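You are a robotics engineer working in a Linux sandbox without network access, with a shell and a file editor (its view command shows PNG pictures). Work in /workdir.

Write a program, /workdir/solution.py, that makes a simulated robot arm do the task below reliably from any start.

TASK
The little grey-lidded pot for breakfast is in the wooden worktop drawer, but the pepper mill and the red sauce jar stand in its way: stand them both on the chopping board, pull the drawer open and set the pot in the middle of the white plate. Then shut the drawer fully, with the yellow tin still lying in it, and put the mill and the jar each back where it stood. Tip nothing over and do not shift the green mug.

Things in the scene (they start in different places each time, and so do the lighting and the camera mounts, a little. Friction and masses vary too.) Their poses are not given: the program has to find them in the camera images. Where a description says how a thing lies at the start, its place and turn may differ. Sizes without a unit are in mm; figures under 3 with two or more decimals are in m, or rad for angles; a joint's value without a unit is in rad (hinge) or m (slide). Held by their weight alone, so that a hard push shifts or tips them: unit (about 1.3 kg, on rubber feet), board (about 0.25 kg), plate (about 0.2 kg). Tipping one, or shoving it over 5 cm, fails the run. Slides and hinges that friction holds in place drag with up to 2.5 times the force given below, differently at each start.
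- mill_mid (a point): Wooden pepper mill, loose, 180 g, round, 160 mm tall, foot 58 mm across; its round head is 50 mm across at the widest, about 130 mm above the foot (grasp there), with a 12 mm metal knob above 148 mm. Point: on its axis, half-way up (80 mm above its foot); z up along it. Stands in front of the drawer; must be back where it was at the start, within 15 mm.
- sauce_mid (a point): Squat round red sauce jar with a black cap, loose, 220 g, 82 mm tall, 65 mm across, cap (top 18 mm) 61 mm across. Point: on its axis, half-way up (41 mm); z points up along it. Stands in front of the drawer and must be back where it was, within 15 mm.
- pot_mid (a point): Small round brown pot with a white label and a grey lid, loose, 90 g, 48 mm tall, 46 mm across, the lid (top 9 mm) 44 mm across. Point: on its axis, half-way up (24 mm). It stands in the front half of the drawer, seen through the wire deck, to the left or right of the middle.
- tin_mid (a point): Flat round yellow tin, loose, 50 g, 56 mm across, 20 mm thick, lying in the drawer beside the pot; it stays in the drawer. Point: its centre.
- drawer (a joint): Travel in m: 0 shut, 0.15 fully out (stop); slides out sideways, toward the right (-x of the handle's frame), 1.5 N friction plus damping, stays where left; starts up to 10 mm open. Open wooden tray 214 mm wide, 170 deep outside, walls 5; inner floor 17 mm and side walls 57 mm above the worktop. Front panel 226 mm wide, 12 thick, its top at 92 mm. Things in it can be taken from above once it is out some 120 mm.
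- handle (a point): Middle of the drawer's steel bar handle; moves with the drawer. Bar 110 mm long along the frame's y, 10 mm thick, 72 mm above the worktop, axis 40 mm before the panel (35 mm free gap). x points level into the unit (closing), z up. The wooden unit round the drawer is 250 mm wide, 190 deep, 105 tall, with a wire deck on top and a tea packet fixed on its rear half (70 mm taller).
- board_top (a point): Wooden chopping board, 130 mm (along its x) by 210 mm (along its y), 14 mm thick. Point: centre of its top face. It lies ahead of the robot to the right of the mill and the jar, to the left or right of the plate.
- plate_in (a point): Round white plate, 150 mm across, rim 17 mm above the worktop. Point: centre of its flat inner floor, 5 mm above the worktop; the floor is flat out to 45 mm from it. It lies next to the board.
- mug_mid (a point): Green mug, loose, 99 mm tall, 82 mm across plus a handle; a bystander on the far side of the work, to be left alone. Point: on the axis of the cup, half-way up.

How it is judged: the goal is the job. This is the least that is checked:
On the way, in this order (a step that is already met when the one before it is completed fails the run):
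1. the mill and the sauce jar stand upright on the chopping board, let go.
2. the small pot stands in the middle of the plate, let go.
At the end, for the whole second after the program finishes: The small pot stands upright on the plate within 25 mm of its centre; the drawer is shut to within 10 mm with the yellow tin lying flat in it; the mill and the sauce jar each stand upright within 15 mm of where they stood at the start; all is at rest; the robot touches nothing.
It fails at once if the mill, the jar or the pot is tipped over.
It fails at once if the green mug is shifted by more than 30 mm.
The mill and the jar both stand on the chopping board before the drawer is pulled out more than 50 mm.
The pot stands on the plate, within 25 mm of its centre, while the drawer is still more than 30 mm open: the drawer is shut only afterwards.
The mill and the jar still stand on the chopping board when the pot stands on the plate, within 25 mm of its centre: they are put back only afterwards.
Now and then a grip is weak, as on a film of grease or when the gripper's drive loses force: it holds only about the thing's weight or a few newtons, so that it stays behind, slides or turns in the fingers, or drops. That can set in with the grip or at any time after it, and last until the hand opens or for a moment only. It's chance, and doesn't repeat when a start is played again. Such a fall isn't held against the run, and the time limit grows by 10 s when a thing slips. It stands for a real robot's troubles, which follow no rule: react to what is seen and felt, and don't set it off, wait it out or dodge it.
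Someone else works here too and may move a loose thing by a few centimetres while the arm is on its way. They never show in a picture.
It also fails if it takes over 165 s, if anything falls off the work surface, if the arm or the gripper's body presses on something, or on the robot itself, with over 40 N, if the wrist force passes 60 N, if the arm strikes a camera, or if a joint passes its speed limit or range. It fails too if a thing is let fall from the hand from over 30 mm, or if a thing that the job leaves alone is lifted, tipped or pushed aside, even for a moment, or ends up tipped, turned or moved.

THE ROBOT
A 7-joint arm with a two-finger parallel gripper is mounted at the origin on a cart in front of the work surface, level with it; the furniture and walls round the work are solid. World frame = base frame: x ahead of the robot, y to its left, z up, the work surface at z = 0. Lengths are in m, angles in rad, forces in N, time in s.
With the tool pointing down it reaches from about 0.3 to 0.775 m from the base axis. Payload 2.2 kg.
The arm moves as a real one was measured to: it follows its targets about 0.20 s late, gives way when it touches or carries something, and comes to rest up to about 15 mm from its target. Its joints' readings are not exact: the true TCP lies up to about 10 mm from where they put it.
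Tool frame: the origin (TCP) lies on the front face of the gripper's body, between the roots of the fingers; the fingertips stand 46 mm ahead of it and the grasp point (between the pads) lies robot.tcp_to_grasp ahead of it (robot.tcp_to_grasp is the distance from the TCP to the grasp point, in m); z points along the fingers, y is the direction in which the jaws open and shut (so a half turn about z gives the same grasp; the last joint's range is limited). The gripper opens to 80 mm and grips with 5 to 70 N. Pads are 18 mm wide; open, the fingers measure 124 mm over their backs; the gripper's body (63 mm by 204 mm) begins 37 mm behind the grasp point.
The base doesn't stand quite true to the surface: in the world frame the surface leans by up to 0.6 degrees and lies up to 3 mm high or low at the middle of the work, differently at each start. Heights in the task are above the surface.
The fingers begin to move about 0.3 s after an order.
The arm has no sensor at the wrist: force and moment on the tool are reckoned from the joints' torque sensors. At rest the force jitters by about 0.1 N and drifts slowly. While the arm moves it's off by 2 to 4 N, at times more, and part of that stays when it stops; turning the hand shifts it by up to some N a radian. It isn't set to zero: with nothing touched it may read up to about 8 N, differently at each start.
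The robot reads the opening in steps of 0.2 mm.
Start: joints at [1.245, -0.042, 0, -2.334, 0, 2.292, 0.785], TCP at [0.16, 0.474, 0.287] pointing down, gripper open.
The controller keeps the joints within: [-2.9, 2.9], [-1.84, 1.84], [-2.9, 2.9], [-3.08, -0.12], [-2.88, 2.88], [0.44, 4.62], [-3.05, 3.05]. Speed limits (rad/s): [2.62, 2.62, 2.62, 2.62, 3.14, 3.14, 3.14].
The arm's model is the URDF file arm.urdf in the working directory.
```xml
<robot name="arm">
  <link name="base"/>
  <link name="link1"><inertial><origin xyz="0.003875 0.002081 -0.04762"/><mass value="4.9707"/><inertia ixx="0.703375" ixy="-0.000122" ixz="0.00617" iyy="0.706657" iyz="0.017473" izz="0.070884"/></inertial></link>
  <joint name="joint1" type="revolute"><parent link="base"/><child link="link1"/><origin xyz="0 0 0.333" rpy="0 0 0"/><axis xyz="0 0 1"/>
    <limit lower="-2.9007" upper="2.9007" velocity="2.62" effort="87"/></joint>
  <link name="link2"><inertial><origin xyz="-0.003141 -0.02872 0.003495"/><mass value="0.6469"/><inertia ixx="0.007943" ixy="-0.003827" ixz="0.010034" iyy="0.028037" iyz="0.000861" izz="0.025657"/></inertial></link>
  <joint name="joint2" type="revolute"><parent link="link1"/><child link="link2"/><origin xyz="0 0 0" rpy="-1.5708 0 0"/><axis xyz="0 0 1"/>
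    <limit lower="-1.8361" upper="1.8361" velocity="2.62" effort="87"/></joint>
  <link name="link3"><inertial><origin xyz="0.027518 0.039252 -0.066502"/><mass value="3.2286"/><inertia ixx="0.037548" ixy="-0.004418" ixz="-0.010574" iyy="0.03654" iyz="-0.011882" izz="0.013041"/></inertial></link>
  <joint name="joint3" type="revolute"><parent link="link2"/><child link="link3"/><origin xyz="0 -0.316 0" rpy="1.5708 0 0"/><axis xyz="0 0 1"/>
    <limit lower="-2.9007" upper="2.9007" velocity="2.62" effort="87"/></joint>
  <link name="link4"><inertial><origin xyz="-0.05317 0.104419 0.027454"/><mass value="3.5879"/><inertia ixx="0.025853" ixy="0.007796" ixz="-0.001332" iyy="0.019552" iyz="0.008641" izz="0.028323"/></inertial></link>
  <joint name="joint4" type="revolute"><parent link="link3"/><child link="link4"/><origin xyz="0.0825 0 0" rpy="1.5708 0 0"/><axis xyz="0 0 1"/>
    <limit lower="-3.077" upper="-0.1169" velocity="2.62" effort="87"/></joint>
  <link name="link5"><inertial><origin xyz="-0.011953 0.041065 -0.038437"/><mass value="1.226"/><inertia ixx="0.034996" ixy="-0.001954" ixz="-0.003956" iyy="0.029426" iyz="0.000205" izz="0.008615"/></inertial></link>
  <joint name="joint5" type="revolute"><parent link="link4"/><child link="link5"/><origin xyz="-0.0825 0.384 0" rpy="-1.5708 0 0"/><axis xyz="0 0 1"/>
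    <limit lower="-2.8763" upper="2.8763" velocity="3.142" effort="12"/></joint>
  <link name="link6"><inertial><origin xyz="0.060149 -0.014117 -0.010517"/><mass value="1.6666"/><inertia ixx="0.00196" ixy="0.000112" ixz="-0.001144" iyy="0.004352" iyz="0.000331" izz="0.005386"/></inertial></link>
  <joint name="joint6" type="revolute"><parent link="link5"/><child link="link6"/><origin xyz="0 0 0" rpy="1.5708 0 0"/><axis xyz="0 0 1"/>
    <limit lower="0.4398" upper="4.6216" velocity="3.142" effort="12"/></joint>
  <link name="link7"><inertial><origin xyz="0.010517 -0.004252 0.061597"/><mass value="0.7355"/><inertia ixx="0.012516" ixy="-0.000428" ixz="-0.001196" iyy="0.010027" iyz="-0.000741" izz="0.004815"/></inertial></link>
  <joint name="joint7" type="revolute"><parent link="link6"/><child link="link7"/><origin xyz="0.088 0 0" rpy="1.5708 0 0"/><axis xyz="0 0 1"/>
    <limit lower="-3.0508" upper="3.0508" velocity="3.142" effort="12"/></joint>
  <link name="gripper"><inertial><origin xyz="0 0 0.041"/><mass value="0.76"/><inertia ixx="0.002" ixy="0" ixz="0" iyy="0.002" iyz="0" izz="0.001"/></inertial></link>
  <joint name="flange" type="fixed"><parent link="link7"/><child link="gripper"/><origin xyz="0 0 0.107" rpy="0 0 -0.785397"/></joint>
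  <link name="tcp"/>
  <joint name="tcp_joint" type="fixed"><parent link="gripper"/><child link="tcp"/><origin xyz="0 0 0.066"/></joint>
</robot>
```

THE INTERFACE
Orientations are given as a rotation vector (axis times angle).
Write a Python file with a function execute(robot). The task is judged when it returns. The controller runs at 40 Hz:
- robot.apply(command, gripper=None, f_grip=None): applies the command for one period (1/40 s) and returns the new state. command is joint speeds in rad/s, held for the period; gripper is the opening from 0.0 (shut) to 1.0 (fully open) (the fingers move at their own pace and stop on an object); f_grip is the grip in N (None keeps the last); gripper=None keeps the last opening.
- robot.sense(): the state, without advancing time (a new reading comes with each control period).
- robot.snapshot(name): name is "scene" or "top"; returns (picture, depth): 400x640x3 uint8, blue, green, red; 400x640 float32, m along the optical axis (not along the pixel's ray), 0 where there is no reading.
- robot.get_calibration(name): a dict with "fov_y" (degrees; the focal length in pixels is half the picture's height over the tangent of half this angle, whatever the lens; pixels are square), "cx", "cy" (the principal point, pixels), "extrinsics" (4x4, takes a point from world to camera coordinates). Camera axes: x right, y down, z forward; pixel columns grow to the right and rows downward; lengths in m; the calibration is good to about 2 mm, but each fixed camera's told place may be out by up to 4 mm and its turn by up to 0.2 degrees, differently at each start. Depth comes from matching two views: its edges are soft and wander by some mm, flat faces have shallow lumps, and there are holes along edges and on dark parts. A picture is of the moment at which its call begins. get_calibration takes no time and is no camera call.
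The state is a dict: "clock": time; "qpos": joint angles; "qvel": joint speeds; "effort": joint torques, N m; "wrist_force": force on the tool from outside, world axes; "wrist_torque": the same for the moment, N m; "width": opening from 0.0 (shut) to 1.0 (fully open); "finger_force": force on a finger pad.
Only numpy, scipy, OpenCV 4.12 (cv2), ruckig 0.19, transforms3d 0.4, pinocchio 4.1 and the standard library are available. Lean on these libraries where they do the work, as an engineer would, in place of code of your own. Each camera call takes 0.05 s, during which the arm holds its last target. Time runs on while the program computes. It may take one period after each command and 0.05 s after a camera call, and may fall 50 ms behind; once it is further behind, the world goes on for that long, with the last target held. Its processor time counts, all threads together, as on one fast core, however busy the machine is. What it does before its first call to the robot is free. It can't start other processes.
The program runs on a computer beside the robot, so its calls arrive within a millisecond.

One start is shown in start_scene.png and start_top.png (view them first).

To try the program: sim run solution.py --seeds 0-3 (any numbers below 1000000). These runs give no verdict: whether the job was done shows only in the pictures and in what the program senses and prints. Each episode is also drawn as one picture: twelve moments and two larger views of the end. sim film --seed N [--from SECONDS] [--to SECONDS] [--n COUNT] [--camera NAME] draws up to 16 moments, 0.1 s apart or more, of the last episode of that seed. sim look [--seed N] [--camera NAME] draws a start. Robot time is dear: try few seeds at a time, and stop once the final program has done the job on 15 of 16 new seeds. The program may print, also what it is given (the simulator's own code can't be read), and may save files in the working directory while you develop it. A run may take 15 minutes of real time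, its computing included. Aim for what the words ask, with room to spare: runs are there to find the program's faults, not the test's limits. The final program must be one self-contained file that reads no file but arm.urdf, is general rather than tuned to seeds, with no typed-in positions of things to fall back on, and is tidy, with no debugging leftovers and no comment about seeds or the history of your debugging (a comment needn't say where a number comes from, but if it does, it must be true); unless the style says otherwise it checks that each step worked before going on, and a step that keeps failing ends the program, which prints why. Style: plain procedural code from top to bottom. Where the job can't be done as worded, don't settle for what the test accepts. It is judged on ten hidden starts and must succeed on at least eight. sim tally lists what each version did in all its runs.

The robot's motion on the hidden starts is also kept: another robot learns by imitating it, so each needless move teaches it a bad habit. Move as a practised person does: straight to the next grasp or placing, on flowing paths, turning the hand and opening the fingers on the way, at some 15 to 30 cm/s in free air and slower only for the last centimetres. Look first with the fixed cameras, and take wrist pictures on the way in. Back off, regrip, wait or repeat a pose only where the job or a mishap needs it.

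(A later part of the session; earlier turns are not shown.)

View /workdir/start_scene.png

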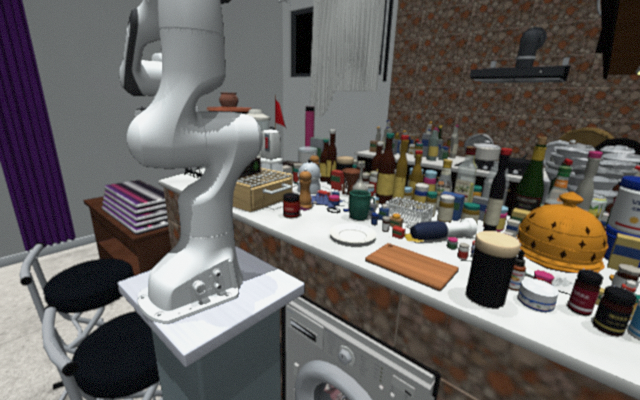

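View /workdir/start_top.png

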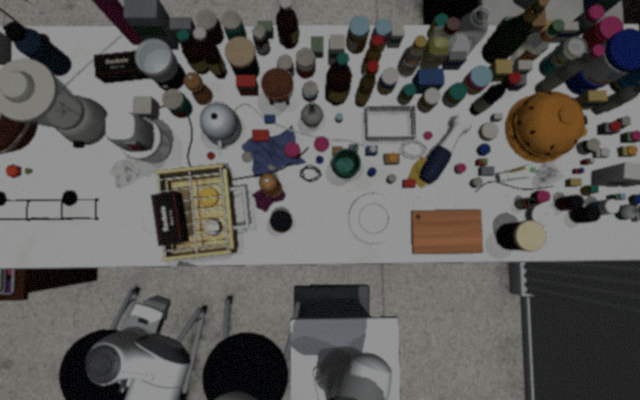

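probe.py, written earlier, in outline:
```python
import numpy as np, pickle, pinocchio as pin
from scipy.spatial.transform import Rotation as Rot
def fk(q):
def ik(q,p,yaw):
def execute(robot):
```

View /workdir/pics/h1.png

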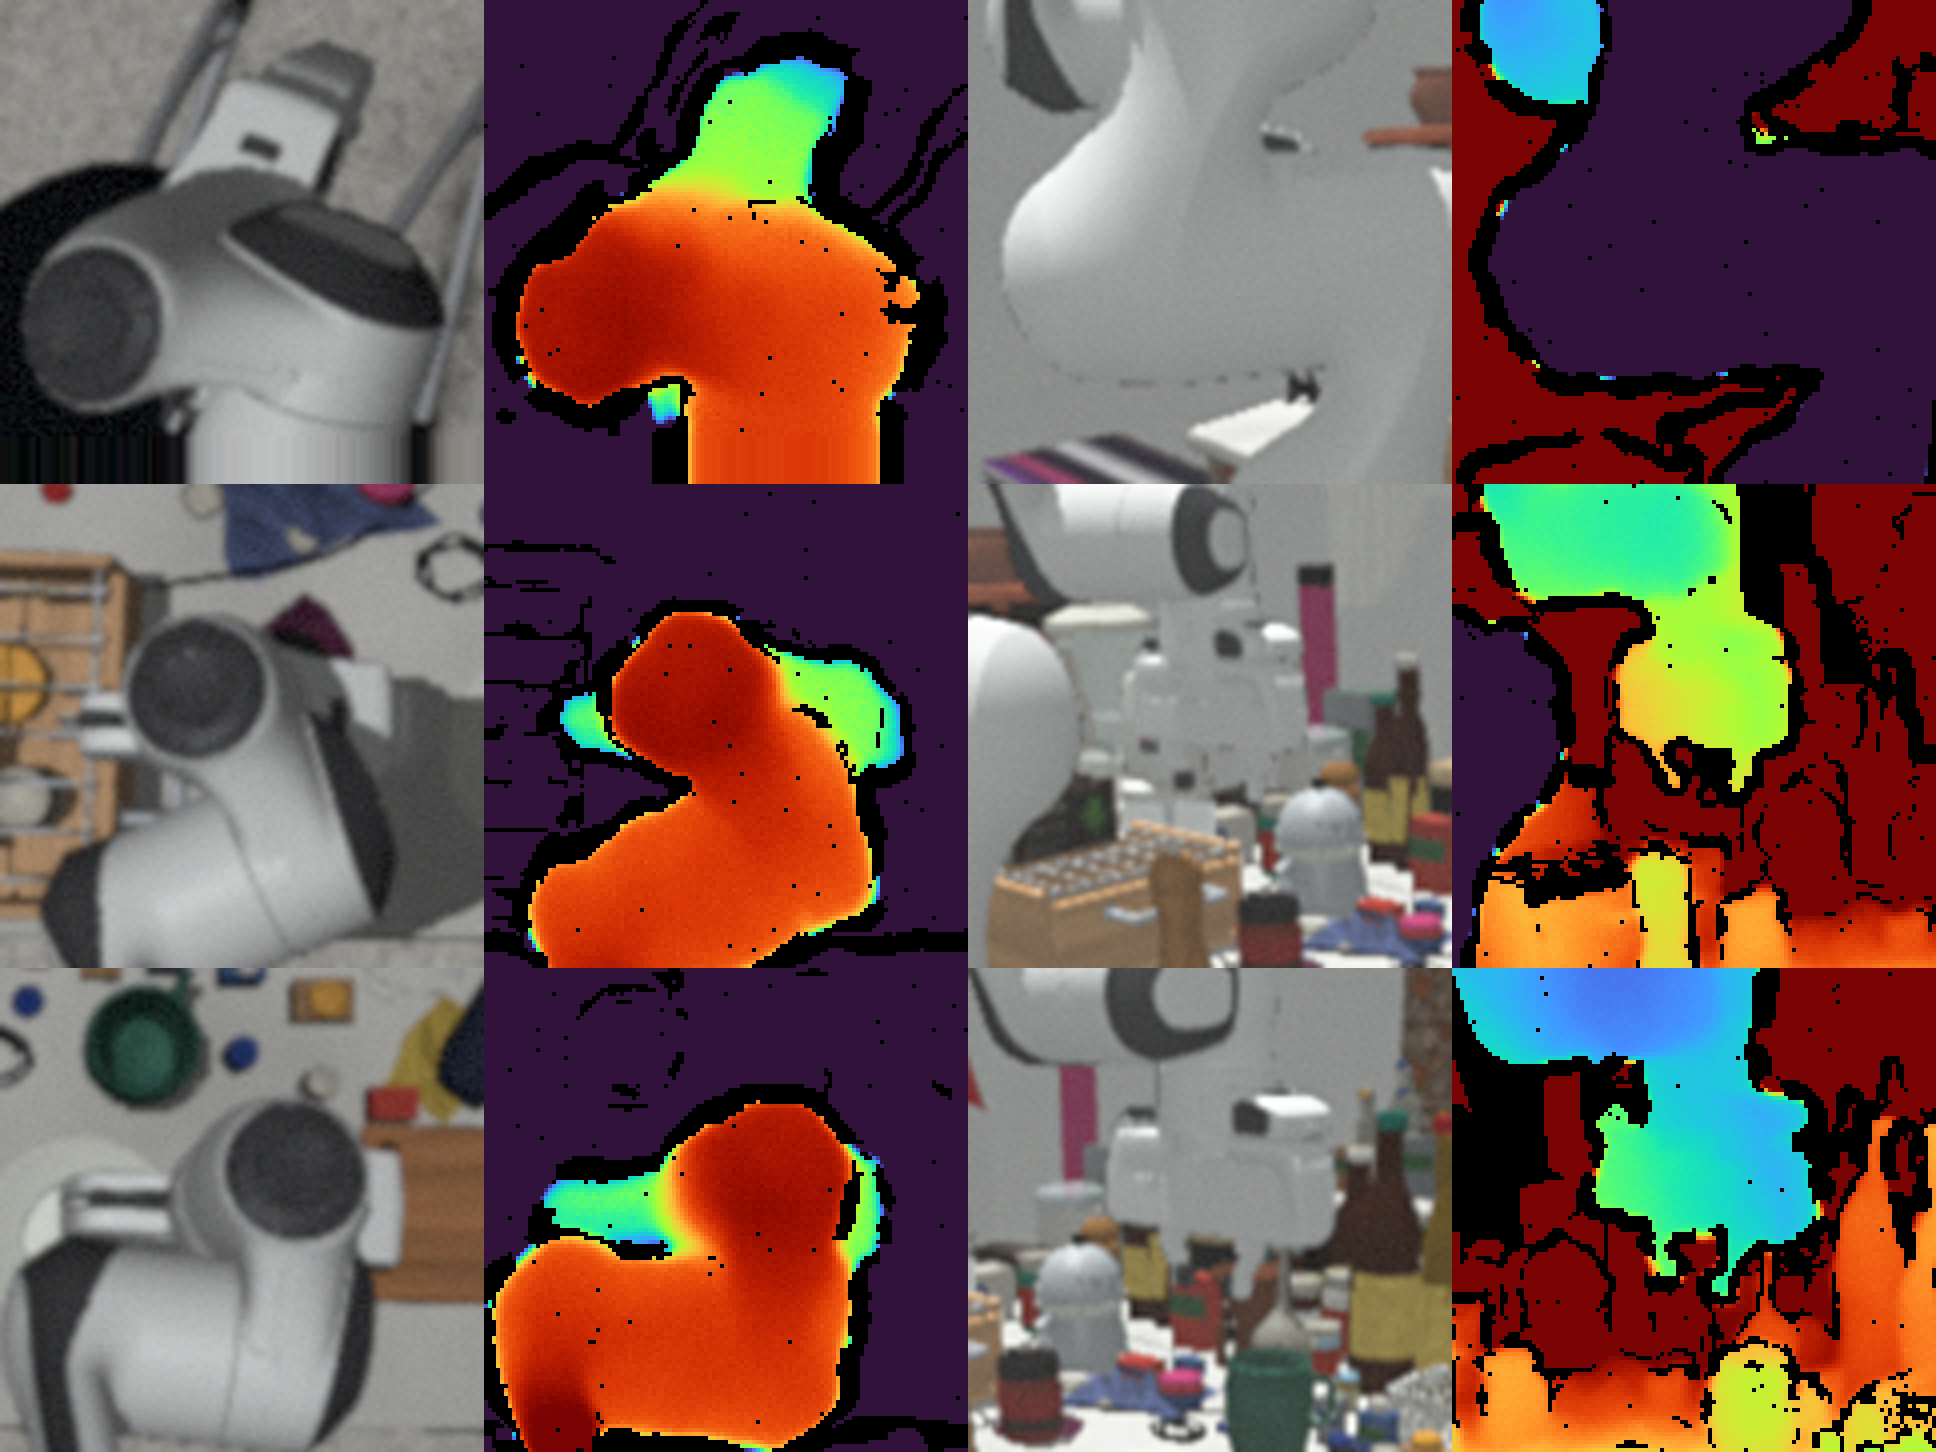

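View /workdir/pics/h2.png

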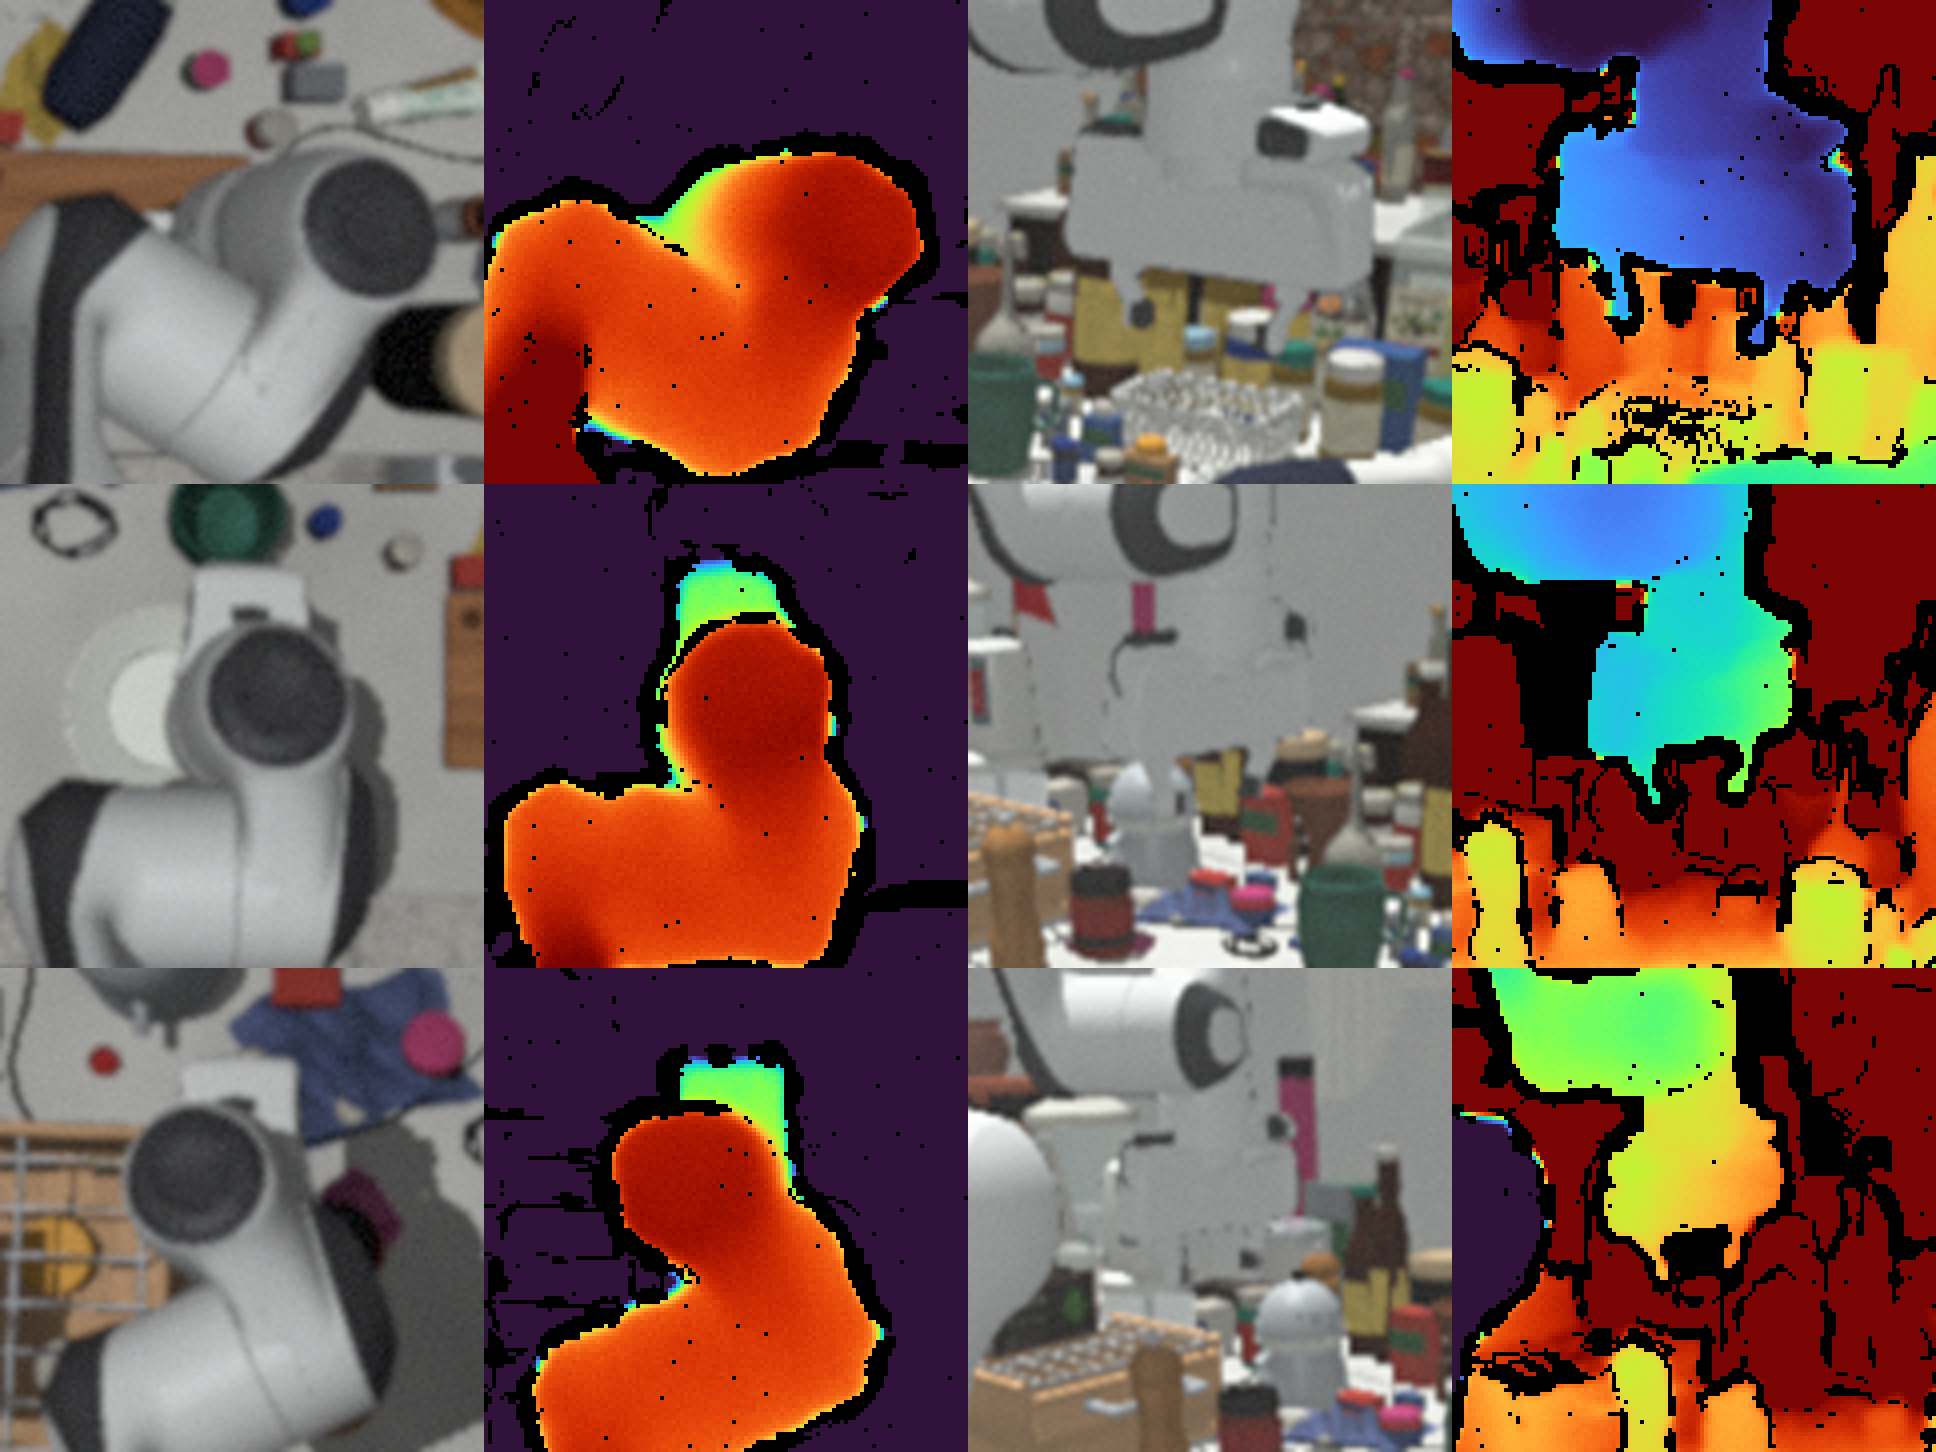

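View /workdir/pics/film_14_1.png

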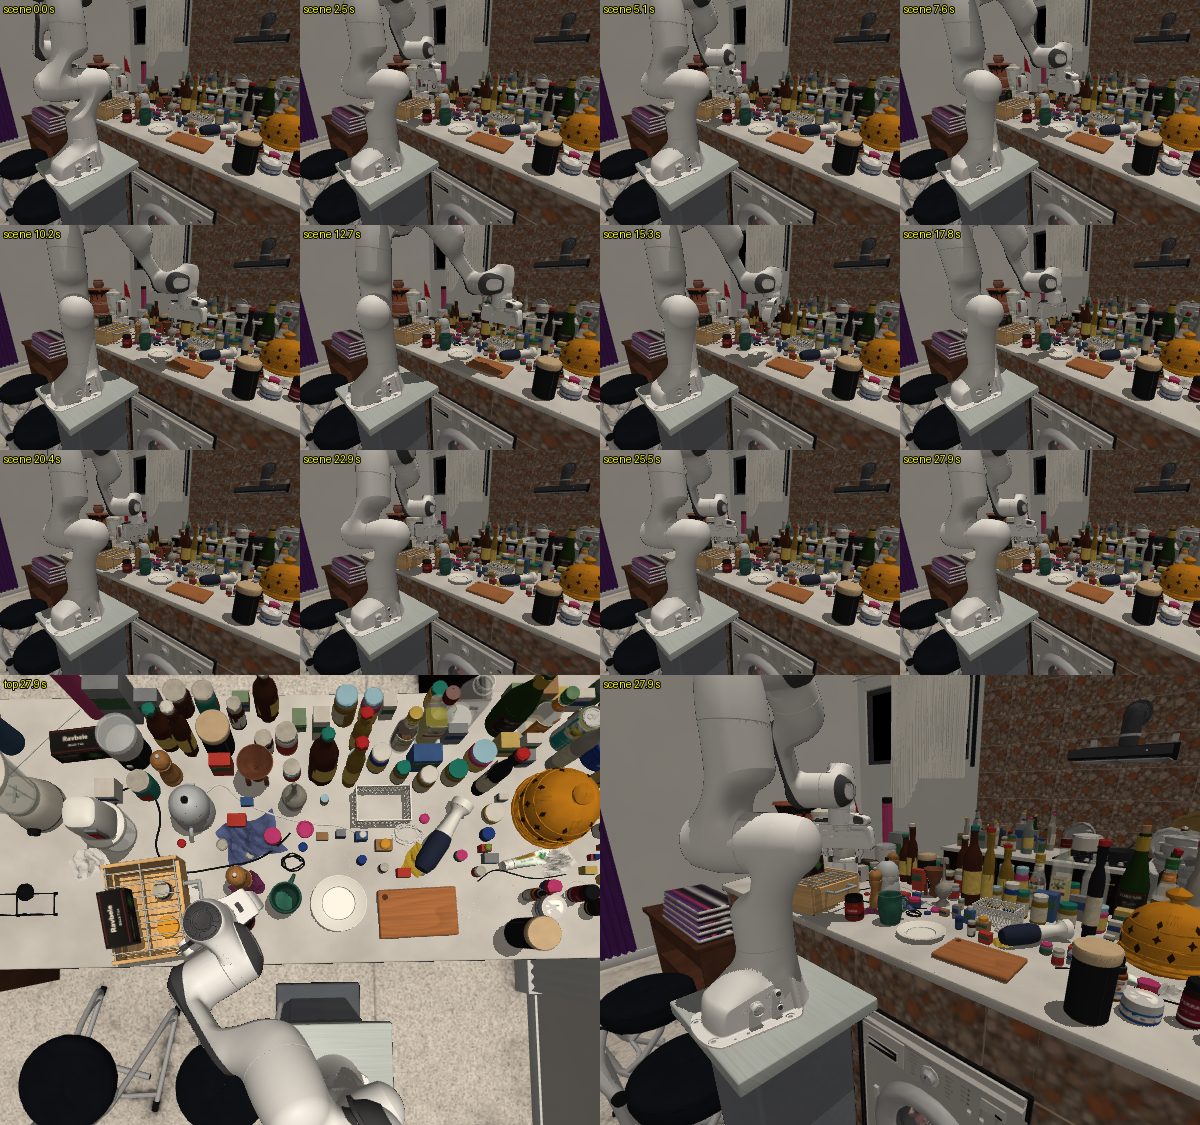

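```bash
cd /workdir; cat > v4.py <<'E'
import pickle,glob,numpy as np,cv2,sys,pinocchio as pin
from probe import fk,M,D,F
from scipy.optimize import least_squares
np.set_printoptions(suppress=True,linewidth=200)
def proj(cal,P):
    E=cal['extrinsics'];fo=200/np.tan(np.radians(cal['fov_y'])/2);P=P@E[:3,:3].T+E[:3,3]
    return P[...,:2]/P[...,2:]*fo+[cal['cx'],cal['cy']]
def cloud(cal,dep):
    fo=200/np.tan(np.radians(cal['fov_y'])/2);T=np.linalg.inv(cal['extrinsics']);v,u=np.mgrid[:400,:640]
    return np.dstack([(u-cal['cx'])/fo*dep,(v-cal['cy'])/fo*dep,dep])@T[:3,:3].T+T[:3,3]
tiles=[]
def cap(cal,s,im,dep,H=.292):
    p,R=fk(s['qpos']);c=p-R[:,2]*H
    P=cloud(cal,dep);L=(P-c)@R;r=np.hypot(L[...,0],L[...,1]);m=(r<.018)&(abs(L[...,2])<.03)&(dep>0)
    dz=-np.median(L[m][:,2])
    g=np.arange(-60,61)*1e-3;X,Y=np.meshgrid(g,g)
    uv=proj(cal,c+X[...,None]*R[:,0]+Y[...,None]*R[:,1]).astype('f4')
    o=cv2.remap(im,uv,None,cv2.INTER_CUBIC);tiles.append(cv2.resize(o,None,fx=2,fy=2))
    gr=cv2.GaussianBlur(o.mean(2).astype('f4'),(0,0),1)
    x=np.array([60.,60,35]);th=np.linspace(0,2*np.pi,72,endpoint=False)
    for w in(12,7,4,4):
        rr=x[2]+np.arange(-w,w+.1,.25);U=x[0]+np.cos(th)[:,None]*rr;V=x[1]+np.sin(th)[:,None]*rr
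        pr=np.gradient(cv2.remap(gr,U.astype('f4'),V.astype('f4'),cv2.INTER_CUBIC),axis=1);k=pr.argmax(1)
        u,v=U[range(72),k],V[range(72),k]
        f=least_squares(lambda x:np.hypot(u-x[0],v-x[1])-x[2],x,loss='cauchy',f_scale=.7);x=f.x
    e=(x[0]-60)*R[:,0]+(x[1]-60)*R[:,1]
    cam=np.linalg.inv(cal['extrinsics'])[:3,3];ray=(c-cam)/(c-cam)[2]
    return np.round(np.r_[e+ray*dz*1e3,x[2],np.median(abs(f.fun))],1)
def plane(cal,dep):
    P=cloud(cal,dep)[dep>0];P=P[(P[:,0]>.33)&(P[:,0]<.65)&(abs(P[:,1]-.05)<.6)&(abs(P[:,2])<.02)]
    A=np.c_[P[:,0]-.45,P[:,1],np.ones(len(P))];f=least_squares(lambda x:A@x-P[:,2],[0,0,0],loss='cauchy',f_scale=.003);return np.round(f.x*1e3,1)
if __name__=='__main__':
  for f in sorted(glob.glob('data/probe*')):
    d=pickle.load(open(f,'rb'));print(f,plane(d['top_cal'],d['shots'][0][1][1]))
    for s,(im,dep),_ in d['shots']: print(np.round(fk(s['qpos'])[0],2),cap(d['top_cal'],s,im,dep))
  for f in sorted(glob.glob('data/cap*')):
    d=pickle.load(open(f,'rb'));print(f,plane(d['top_cal'],d['top'][0][1]),plane(d['top_cal'],d['top'][3][1]),cap(d['top_cal'],d['state'],*d['top'][0]),cap(d['top_cal'],d['state'],*d['top'][3]))
  cv2.imwrite('pics/caps.png',np.vstack([np.hstack(tiles[i:i+8]) for i in range(0,40,8)]))
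  # temporal correlation of depth error
  a=[cv2.blur(x[1][225:260,300:400],(7,7)) for x in d['top']];print([np.std(a[0]-b) for b in a])
  d=pickle.load(open('data/probe_0.10065.pkl','rb'))
  for i in list(range(20,140,10))+list(range(230,340,10))+list(range(470,580,10)):
    q,s=d['log'][i];qq=s['qpos'];J=pin.computeFrameJacobian(M,D,qq,M.getFrameId('gripper'),pin.LOCAL_WORLD_ALIGNED)
    K=J.T@np.diag([750,750,750,15,15,15])@J+np.diag([40,30,50,25,35,25,10]);Dm=J.T@np.diag([37,37,37,2,2,2])@J+np.diag([4,6,5,5,3,2,1])
    print(i,np.round(K@(q-qq),2),np.round(K@(q-qq-.19*s['qvel']),2),np.round(s['qvel'],2))
E
python3 v4.py
```

View /workdir/pics/caps.png

```text
data/probe_0.09161.pkl [-2.4  0.9  4.3]
[0.16 0.47 0.25] [ 0.8  4.4 -6.4 34.1  0.8]
[0.45 0.22 0.25] [-1.3  2.9 -7.5 32.7  0.5]
[0.45 0.22 0.21] [-1.6  2.8 -7.4 32.7  0.4]
[ 0.45 -0.05  0.21] [-2.3  4.  -7.8 32.7  0.5]
[ 0.45 -0.28  0.21] [-2.1  6.  -7.5 32.2  0.8]
[ 0.45 -0.1   0.2 ] [-2.7  5.  -7.3 32.1  0.4]
[ 0.43 -0.    0.21] [-2.1  3.5 -8.1 32.7  0.4]
[0.5  0.25 0.21] [-1.8  2.4 -8.  32.4  0.5]
[0.42 0.25 0.21] [-1.6  2.1 -7.4 32.4  0.4]
[0.42 0.25 0.21] [-1.6  2.4 -7.8 32.7  0.4]
data/probe_0.10065.pkl [12.2  4.6  8.5]
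[0.16 0.47 0.25] [ 6.2  1.4 -4.9 33.6  0.8]
[0.45 0.22 0.25] [ 3.  -1.  -3.8 32.4  0.4]
[0.45 0.22 0.21] [ 2.5 -1.  -4.8 32.2  0.4]
[ 0.45 -0.05  0.21] [ 2.   0.7 -5.  32.7  0.6]
[ 0.45 -0.28  0.21] [ 2.3  2.2 -6.1 32.2  0.8]
[ 0.45 -0.1   0.2 ] [ 1.7  1.7 -5.1 32.1  0.6]
[ 0.43 -0.    0.21] [ 2.2  0.9 -3.9 32.6  0.4]
[0.5  0.25 0.21] [ 3.  -0.8 -6.  32.2  0.5]
[0.42 0.25 0.21] [ 3.3 -1.5 -2.7 32.3  0.3]
[0.42 0.25 0.21] [ 3.3 -1.2 -4.4 32.4  0.4]
data/cap_0.06982.pkl [-3.6 -1.1  5.9] [-1.8 -1.6  5.8] [ 1.1  2.1 -9.  35.3  0.8] [ 0.6  1.4 -9.1 34.7  0.9]
data/cap_0.07355.pkl [12.4  7.6  5.2] [12.1  7.5  5.3] [ 1.4 -0.3 -7.7 33.4  0.6] [ 1.   2.2 -7.4 35.7  0.9]
data/cap_0.08220.pkl [1.1 6.2 2. ] [-2.8  6.   2.5] [ 2.8  0.8 -7.5 33.2  0.8] [ 2.7  1.6 -8.1 33.5  0.7]
data/cap_0.08736.pkl [ 5.7 -4.5  0.2] [ 4.7 -4.4  0.4] [-2.2  2.4 -8.8 34.9  1. ] [-2.4  2.4 -9.1 34.7  0.8]
data/cap_0.09161.pkl [-2.4  0.9  4.3] [-2.7  1.   3.9] [ 0.8  4.4 -6.4 34.1  0.8] [ 0.7  3.8 -6.2 33.6  0.8]
data/cap_0.09397.pkl [-8.3 -1.3  5. ] [-3.1 -1.   5.3] [ 2.  -0.  -5.7 33.7  0.7] [ 1.4  1.9 -6.3 35.2  1.1]
data/cap_0.09580.pkl [-0.1 -2.4 -3.7] [-0.2 -2.  -3.6] [  3.    1.3 -16.   28.5   0.7] [  3.    1.1 -15.8  28.5   0.8]
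data/cap_0.09623.pkl [ 2.2  8.6 -5.7] [ 4.9  8.8 -5.9] [  1.9   7.7 -13.6  37.4   1.7] [  1.6   4.5 -13.1  35.1   0.8]
data/cap_0.09749.pkl [16.   1.3  3.3] [16.6  1.3  3. ] [ 2.1 -0.7 -7.8 34.1  0.6] [ 1.7 -0.6 -7.3 34.4  0.8]
data/cap_0.10058.pkl [ 7.6 -7.4 -4.3] [ 8.2 -6.7 -4.4] [  6.2   7.8 -11.   36.7   1.3] [  6.7   6.1 -12.4  34.6   0.9]
data/cap_0.10065.pkl [12.2  4.6  8.5] [10.3  4.4  8.5] [ 6.2  1.4 -4.9 33.6  0.8] [ 6.4  1.9 -4.  34.4  0.7]
data/cap_0.10440.pkl [3.  6.4 5.4] [3.4 7.7 5.4] [ 4.8  1.9 -5.9 33.7  0.8] [ 5.2  2.1 -4.8 34.2  1. ]
[np.float32(0.0), np.float32(0.053999584), np.float32(0.03901101), np.float32(0.03680625)]
20 [-12.05  -1.77  -9.89  -3.14   0.49  -0.63   1.75] [-3.88 -2.91 -2.91 -1.5   0.27 -0.18  0.84] [-0.17 -0.   -0.01 -0.04  0.    0.    0.09]
30 [-22.02  -4.97 -18.03  -4.06   0.86  -0.67   3.08] [-2.75 -5.23 -1.7  -0.79  0.3   0.24  0.83] [-0.4  -0.09 -0.01 -0.13 -0.   -0.    0.22]
40 [-28.26  -4.81 -22.79  -3.21   1.12  -0.3    3.96] [-0.12 -3.36  0.71 -0.66  0.29  0.4   0.74] [-0.62 -0.15 -0.01 -0.16  0.    0.    0.3 ]
50 [-28.33  -2.81 -22.51  -0.28   1.22   0.48   4.21] [ 2.8  -2.07  3.17  0.07  0.29  0.57  0.6 ] [-0.71 -0.05 -0.   -0.04 -0.    0.    0.33]
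60 [-22.41  -1.19 -17.59   3.88   1.13   1.43   3.76] [ 5.04 -0.99  5.    3.55  0.26  1.27  0.42] [-0.63  0.   -0.    0.   -0.    0.01  0.32]
70 [-13.2    1.16 -10.07   5.44   0.85   1.61   2.7 ] [5.1  1.56 5.09 1.95 0.18 0.65 0.23] [-0.41  0.09  0.    0.14 -0.    0.    0.27]
80 [-4.47  0.97 -2.85  3.74  0.49  1.02  1.41] [ 3.81 -0.35  4.09  1.78  0.14  0.47  0.16] [-0.18  0.13 -0.    0.13 -0.   -0.    0.16]
90 [ 0.04 -0.38  0.94  2.45  0.24  0.64  0.59] [ 0.68 -1.13  1.49  2.14  0.14  0.55  0.31] [-0.01  0.05  0.    0.04 -0.   -0.    0.05]
100 [ 0.18 -0.63  1.08  2.21  0.18  0.57  0.43] [ 0.18 -0.6   1.08  2.11  0.18  0.53  0.4 ] [ 0.    0.    0.    0.   -0.    0.    0.01]
110 [ 0.19 -0.6   1.09  2.16  0.17  0.56  0.41] [ 0.24 -0.7   1.12  2.27  0.17  0.58  0.41] [-0.  0.  0. -0.  0.  0.  0.]
120 [ 0.19 -0.6   1.09  2.16  0.17  0.56  0.41] [ 0.18 -0.61  1.09  2.18  0.16  0.56  0.41] [ 0.  0. -0. -0.  0.  0. -0.]
130 [ 0.19 -0.6   1.09  2.16  0.17  0.56  0.41] [ 0.2  -0.51  1.09  2.09  0.18  0.54  0.41] [-0. -0.  0.  0. -0. -0. -0.]
230 [-2.88 -1.09 -1.45 -1.16  0.13  0.58  0.27] [-2.63 -1.05 -1.26 -1.2   0.13  0.57  0.26] [-0.01 -0.    0.    0.   -0.   -0.   -0.  ]
240 [-12.59  -2.85  -9.41  -4.37  -0.22   0.01  -0.6 ] [-4.77 -4.55 -2.92 -1.74 -0.31  0.53 -0.74] [-0.17 -0.01  0.   -0.07  0.    0.03 -0.07]
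250 [-20.95  -5.49 -16.15  -5.58  -0.44  -0.24  -1.29] [-2.19 -5.41 -0.75 -1.24 -0.22  0.62 -0.56] [-0.45 -0.15 -0.   -0.2  -0.    0.04 -0.42]
260 [-22.73  -5.   -17.32  -4.54  -0.47  -0.04  -1.54] [ 1.18 -3.79  1.96 -0.79 -0.2   0.72 -0.44] [-0.6  -0.18  0.   -0.21 -0.    0.03 -0.59]
270 [-17.84  -3.54 -13.18  -2.04  -0.42   0.44  -1.38] [ 3.85 -2.71  4.09 -0.48 -0.2   0.71 -0.32] [-0.57 -0.09 -0.   -0.1   0.    0.02 -0.57]
280 [-8.95 -2.74 -6.08 -0.65 -0.32  0.66 -0.94] [ 4.42 -2.64  4.53 -0.74 -0.17  0.61 -0.25] [-0.36 -0.   -0.   -0.   -0.    0.   -0.36]
290 [-1.36 -2.62 -0.07 -0.5  -0.22  0.64 -0.51] [ 2.06 -2.59  2.63 -0.56 -0.16  0.61 -0.28] [-0.09  0.    0.    0.   -0.    0.   -0.1 ]
300 [-0.33 -2.61  0.72 -0.52 -0.18  0.63 -0.4 ] [-0.42 -2.66  0.62 -0.44 -0.17  0.64 -0.39] [ 0. -0.  0. -0. -0.  0. -0.]
310 [-0.35 -2.61  0.69 -0.52 -0.18  0.62 -0.39] [-0.4  -2.58  0.65 -0.56 -0.18  0.61 -0.39] [ 0. -0.  0.  0.  0.  0.  0.]
320 [-0.35 -2.61  0.69 -0.52 -0.18  0.62 -0.39] [-0.37 -2.68  0.68 -0.44 -0.18  0.65 -0.39] [ 0.  0. -0. -0.  0. -0. -0.]
330 [-0.35 -2.61  0.69 -0.52 -0.18  0.62 -0.39] [-0.34 -2.62  0.69 -0.51 -0.18  0.63 -0.39] [-0.  0.  0.  0.  0. -0. -0.]
470 [-0.41 -0.48  0.6   1.62 -0.04 -0.42 -0.13] [-0.35 -0.49  0.67  1.62 -0.04 -0.42 -0.13] [-0.  0. -0.  0. -0.  0.  0.]
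480 [ 3.77 -1.03  3.74 -0.82  1.02 -0.79  2.34] [ 3.24 -1.09  2.93 -0.71  0.57 -0.69  1.32] [-0.   -0.    0.03  0.   -0.   -0.01  0.23]
490 [10.05 -3.    8.19 -4.89  2.23 -1.32  5.19] [ 2.91 -4.91  2.34 -2.    0.56 -0.53  1.28] [ 0.19 -0.01  0.01 -0.07 -0.    0.    0.94]
500 [11.97 -5.77  9.34 -5.68  2.95 -1.    6.91] [ 0.12 -5.62 -0.16 -1.06  0.41  0.24  0.95] [ 0.33 -0.16  0.01 -0.21  0.   -0.    1.45]
510 [10.44 -5.26  7.78 -5.02  2.88 -0.48  6.76] [-1.6  -4.07 -1.58 -0.75  0.19  0.64  0.42] [ 0.36 -0.2   0.   -0.22  0.   -0.    1.55]
520 [ 6.38 -4.19  4.52 -3.19  2.04  0.16  4.81] [-2.19 -3.42 -1.91 -0.25 -0.03  0.92 -0.08] [ 0.28 -0.13 -0.   -0.15  0.    0.    1.19]
530 [ 1.95 -3.48  1.18 -1.47  0.9   0.62  2.11] [-1.5  -3.07 -1.36 -0.26 -0.07  0.88 -0.2 ] [ 0.12 -0.06  0.   -0.07 -0.    0.01  0.56]
540 [ 0.51 -3.17  0.18 -0.68  0.27  0.78  0.63] [ 0.86 -3.13  0.53 -0.45  0.1   0.82  0.24] [-0.   -0.01 -0.   -0.01 -0.    0.    0.08]
550 [ 0.63 -3.16  0.3  -0.6   0.18  0.78  0.43] [ 0.57 -3.19  0.24 -0.59  0.16  0.79  0.39] [ 0.    0.    0.   -0.    0.    0.    0.01]
560 [ 0.65 -3.16  0.31 -0.61  0.17  0.78  0.41] [ 0.74 -3.18  0.4  -0.59  0.17  0.79  0.4 ] [-0.  0. -0. -0. -0.  0.  0.]
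570 [ 0.65 -3.16  0.31 -0.6   0.17  0.78  0.41] [ 0.66 -3.15  0.32 -0.6   0.18  0.79  0.41] [-0. -0.  0. -0. -0. -0.  0.]
```

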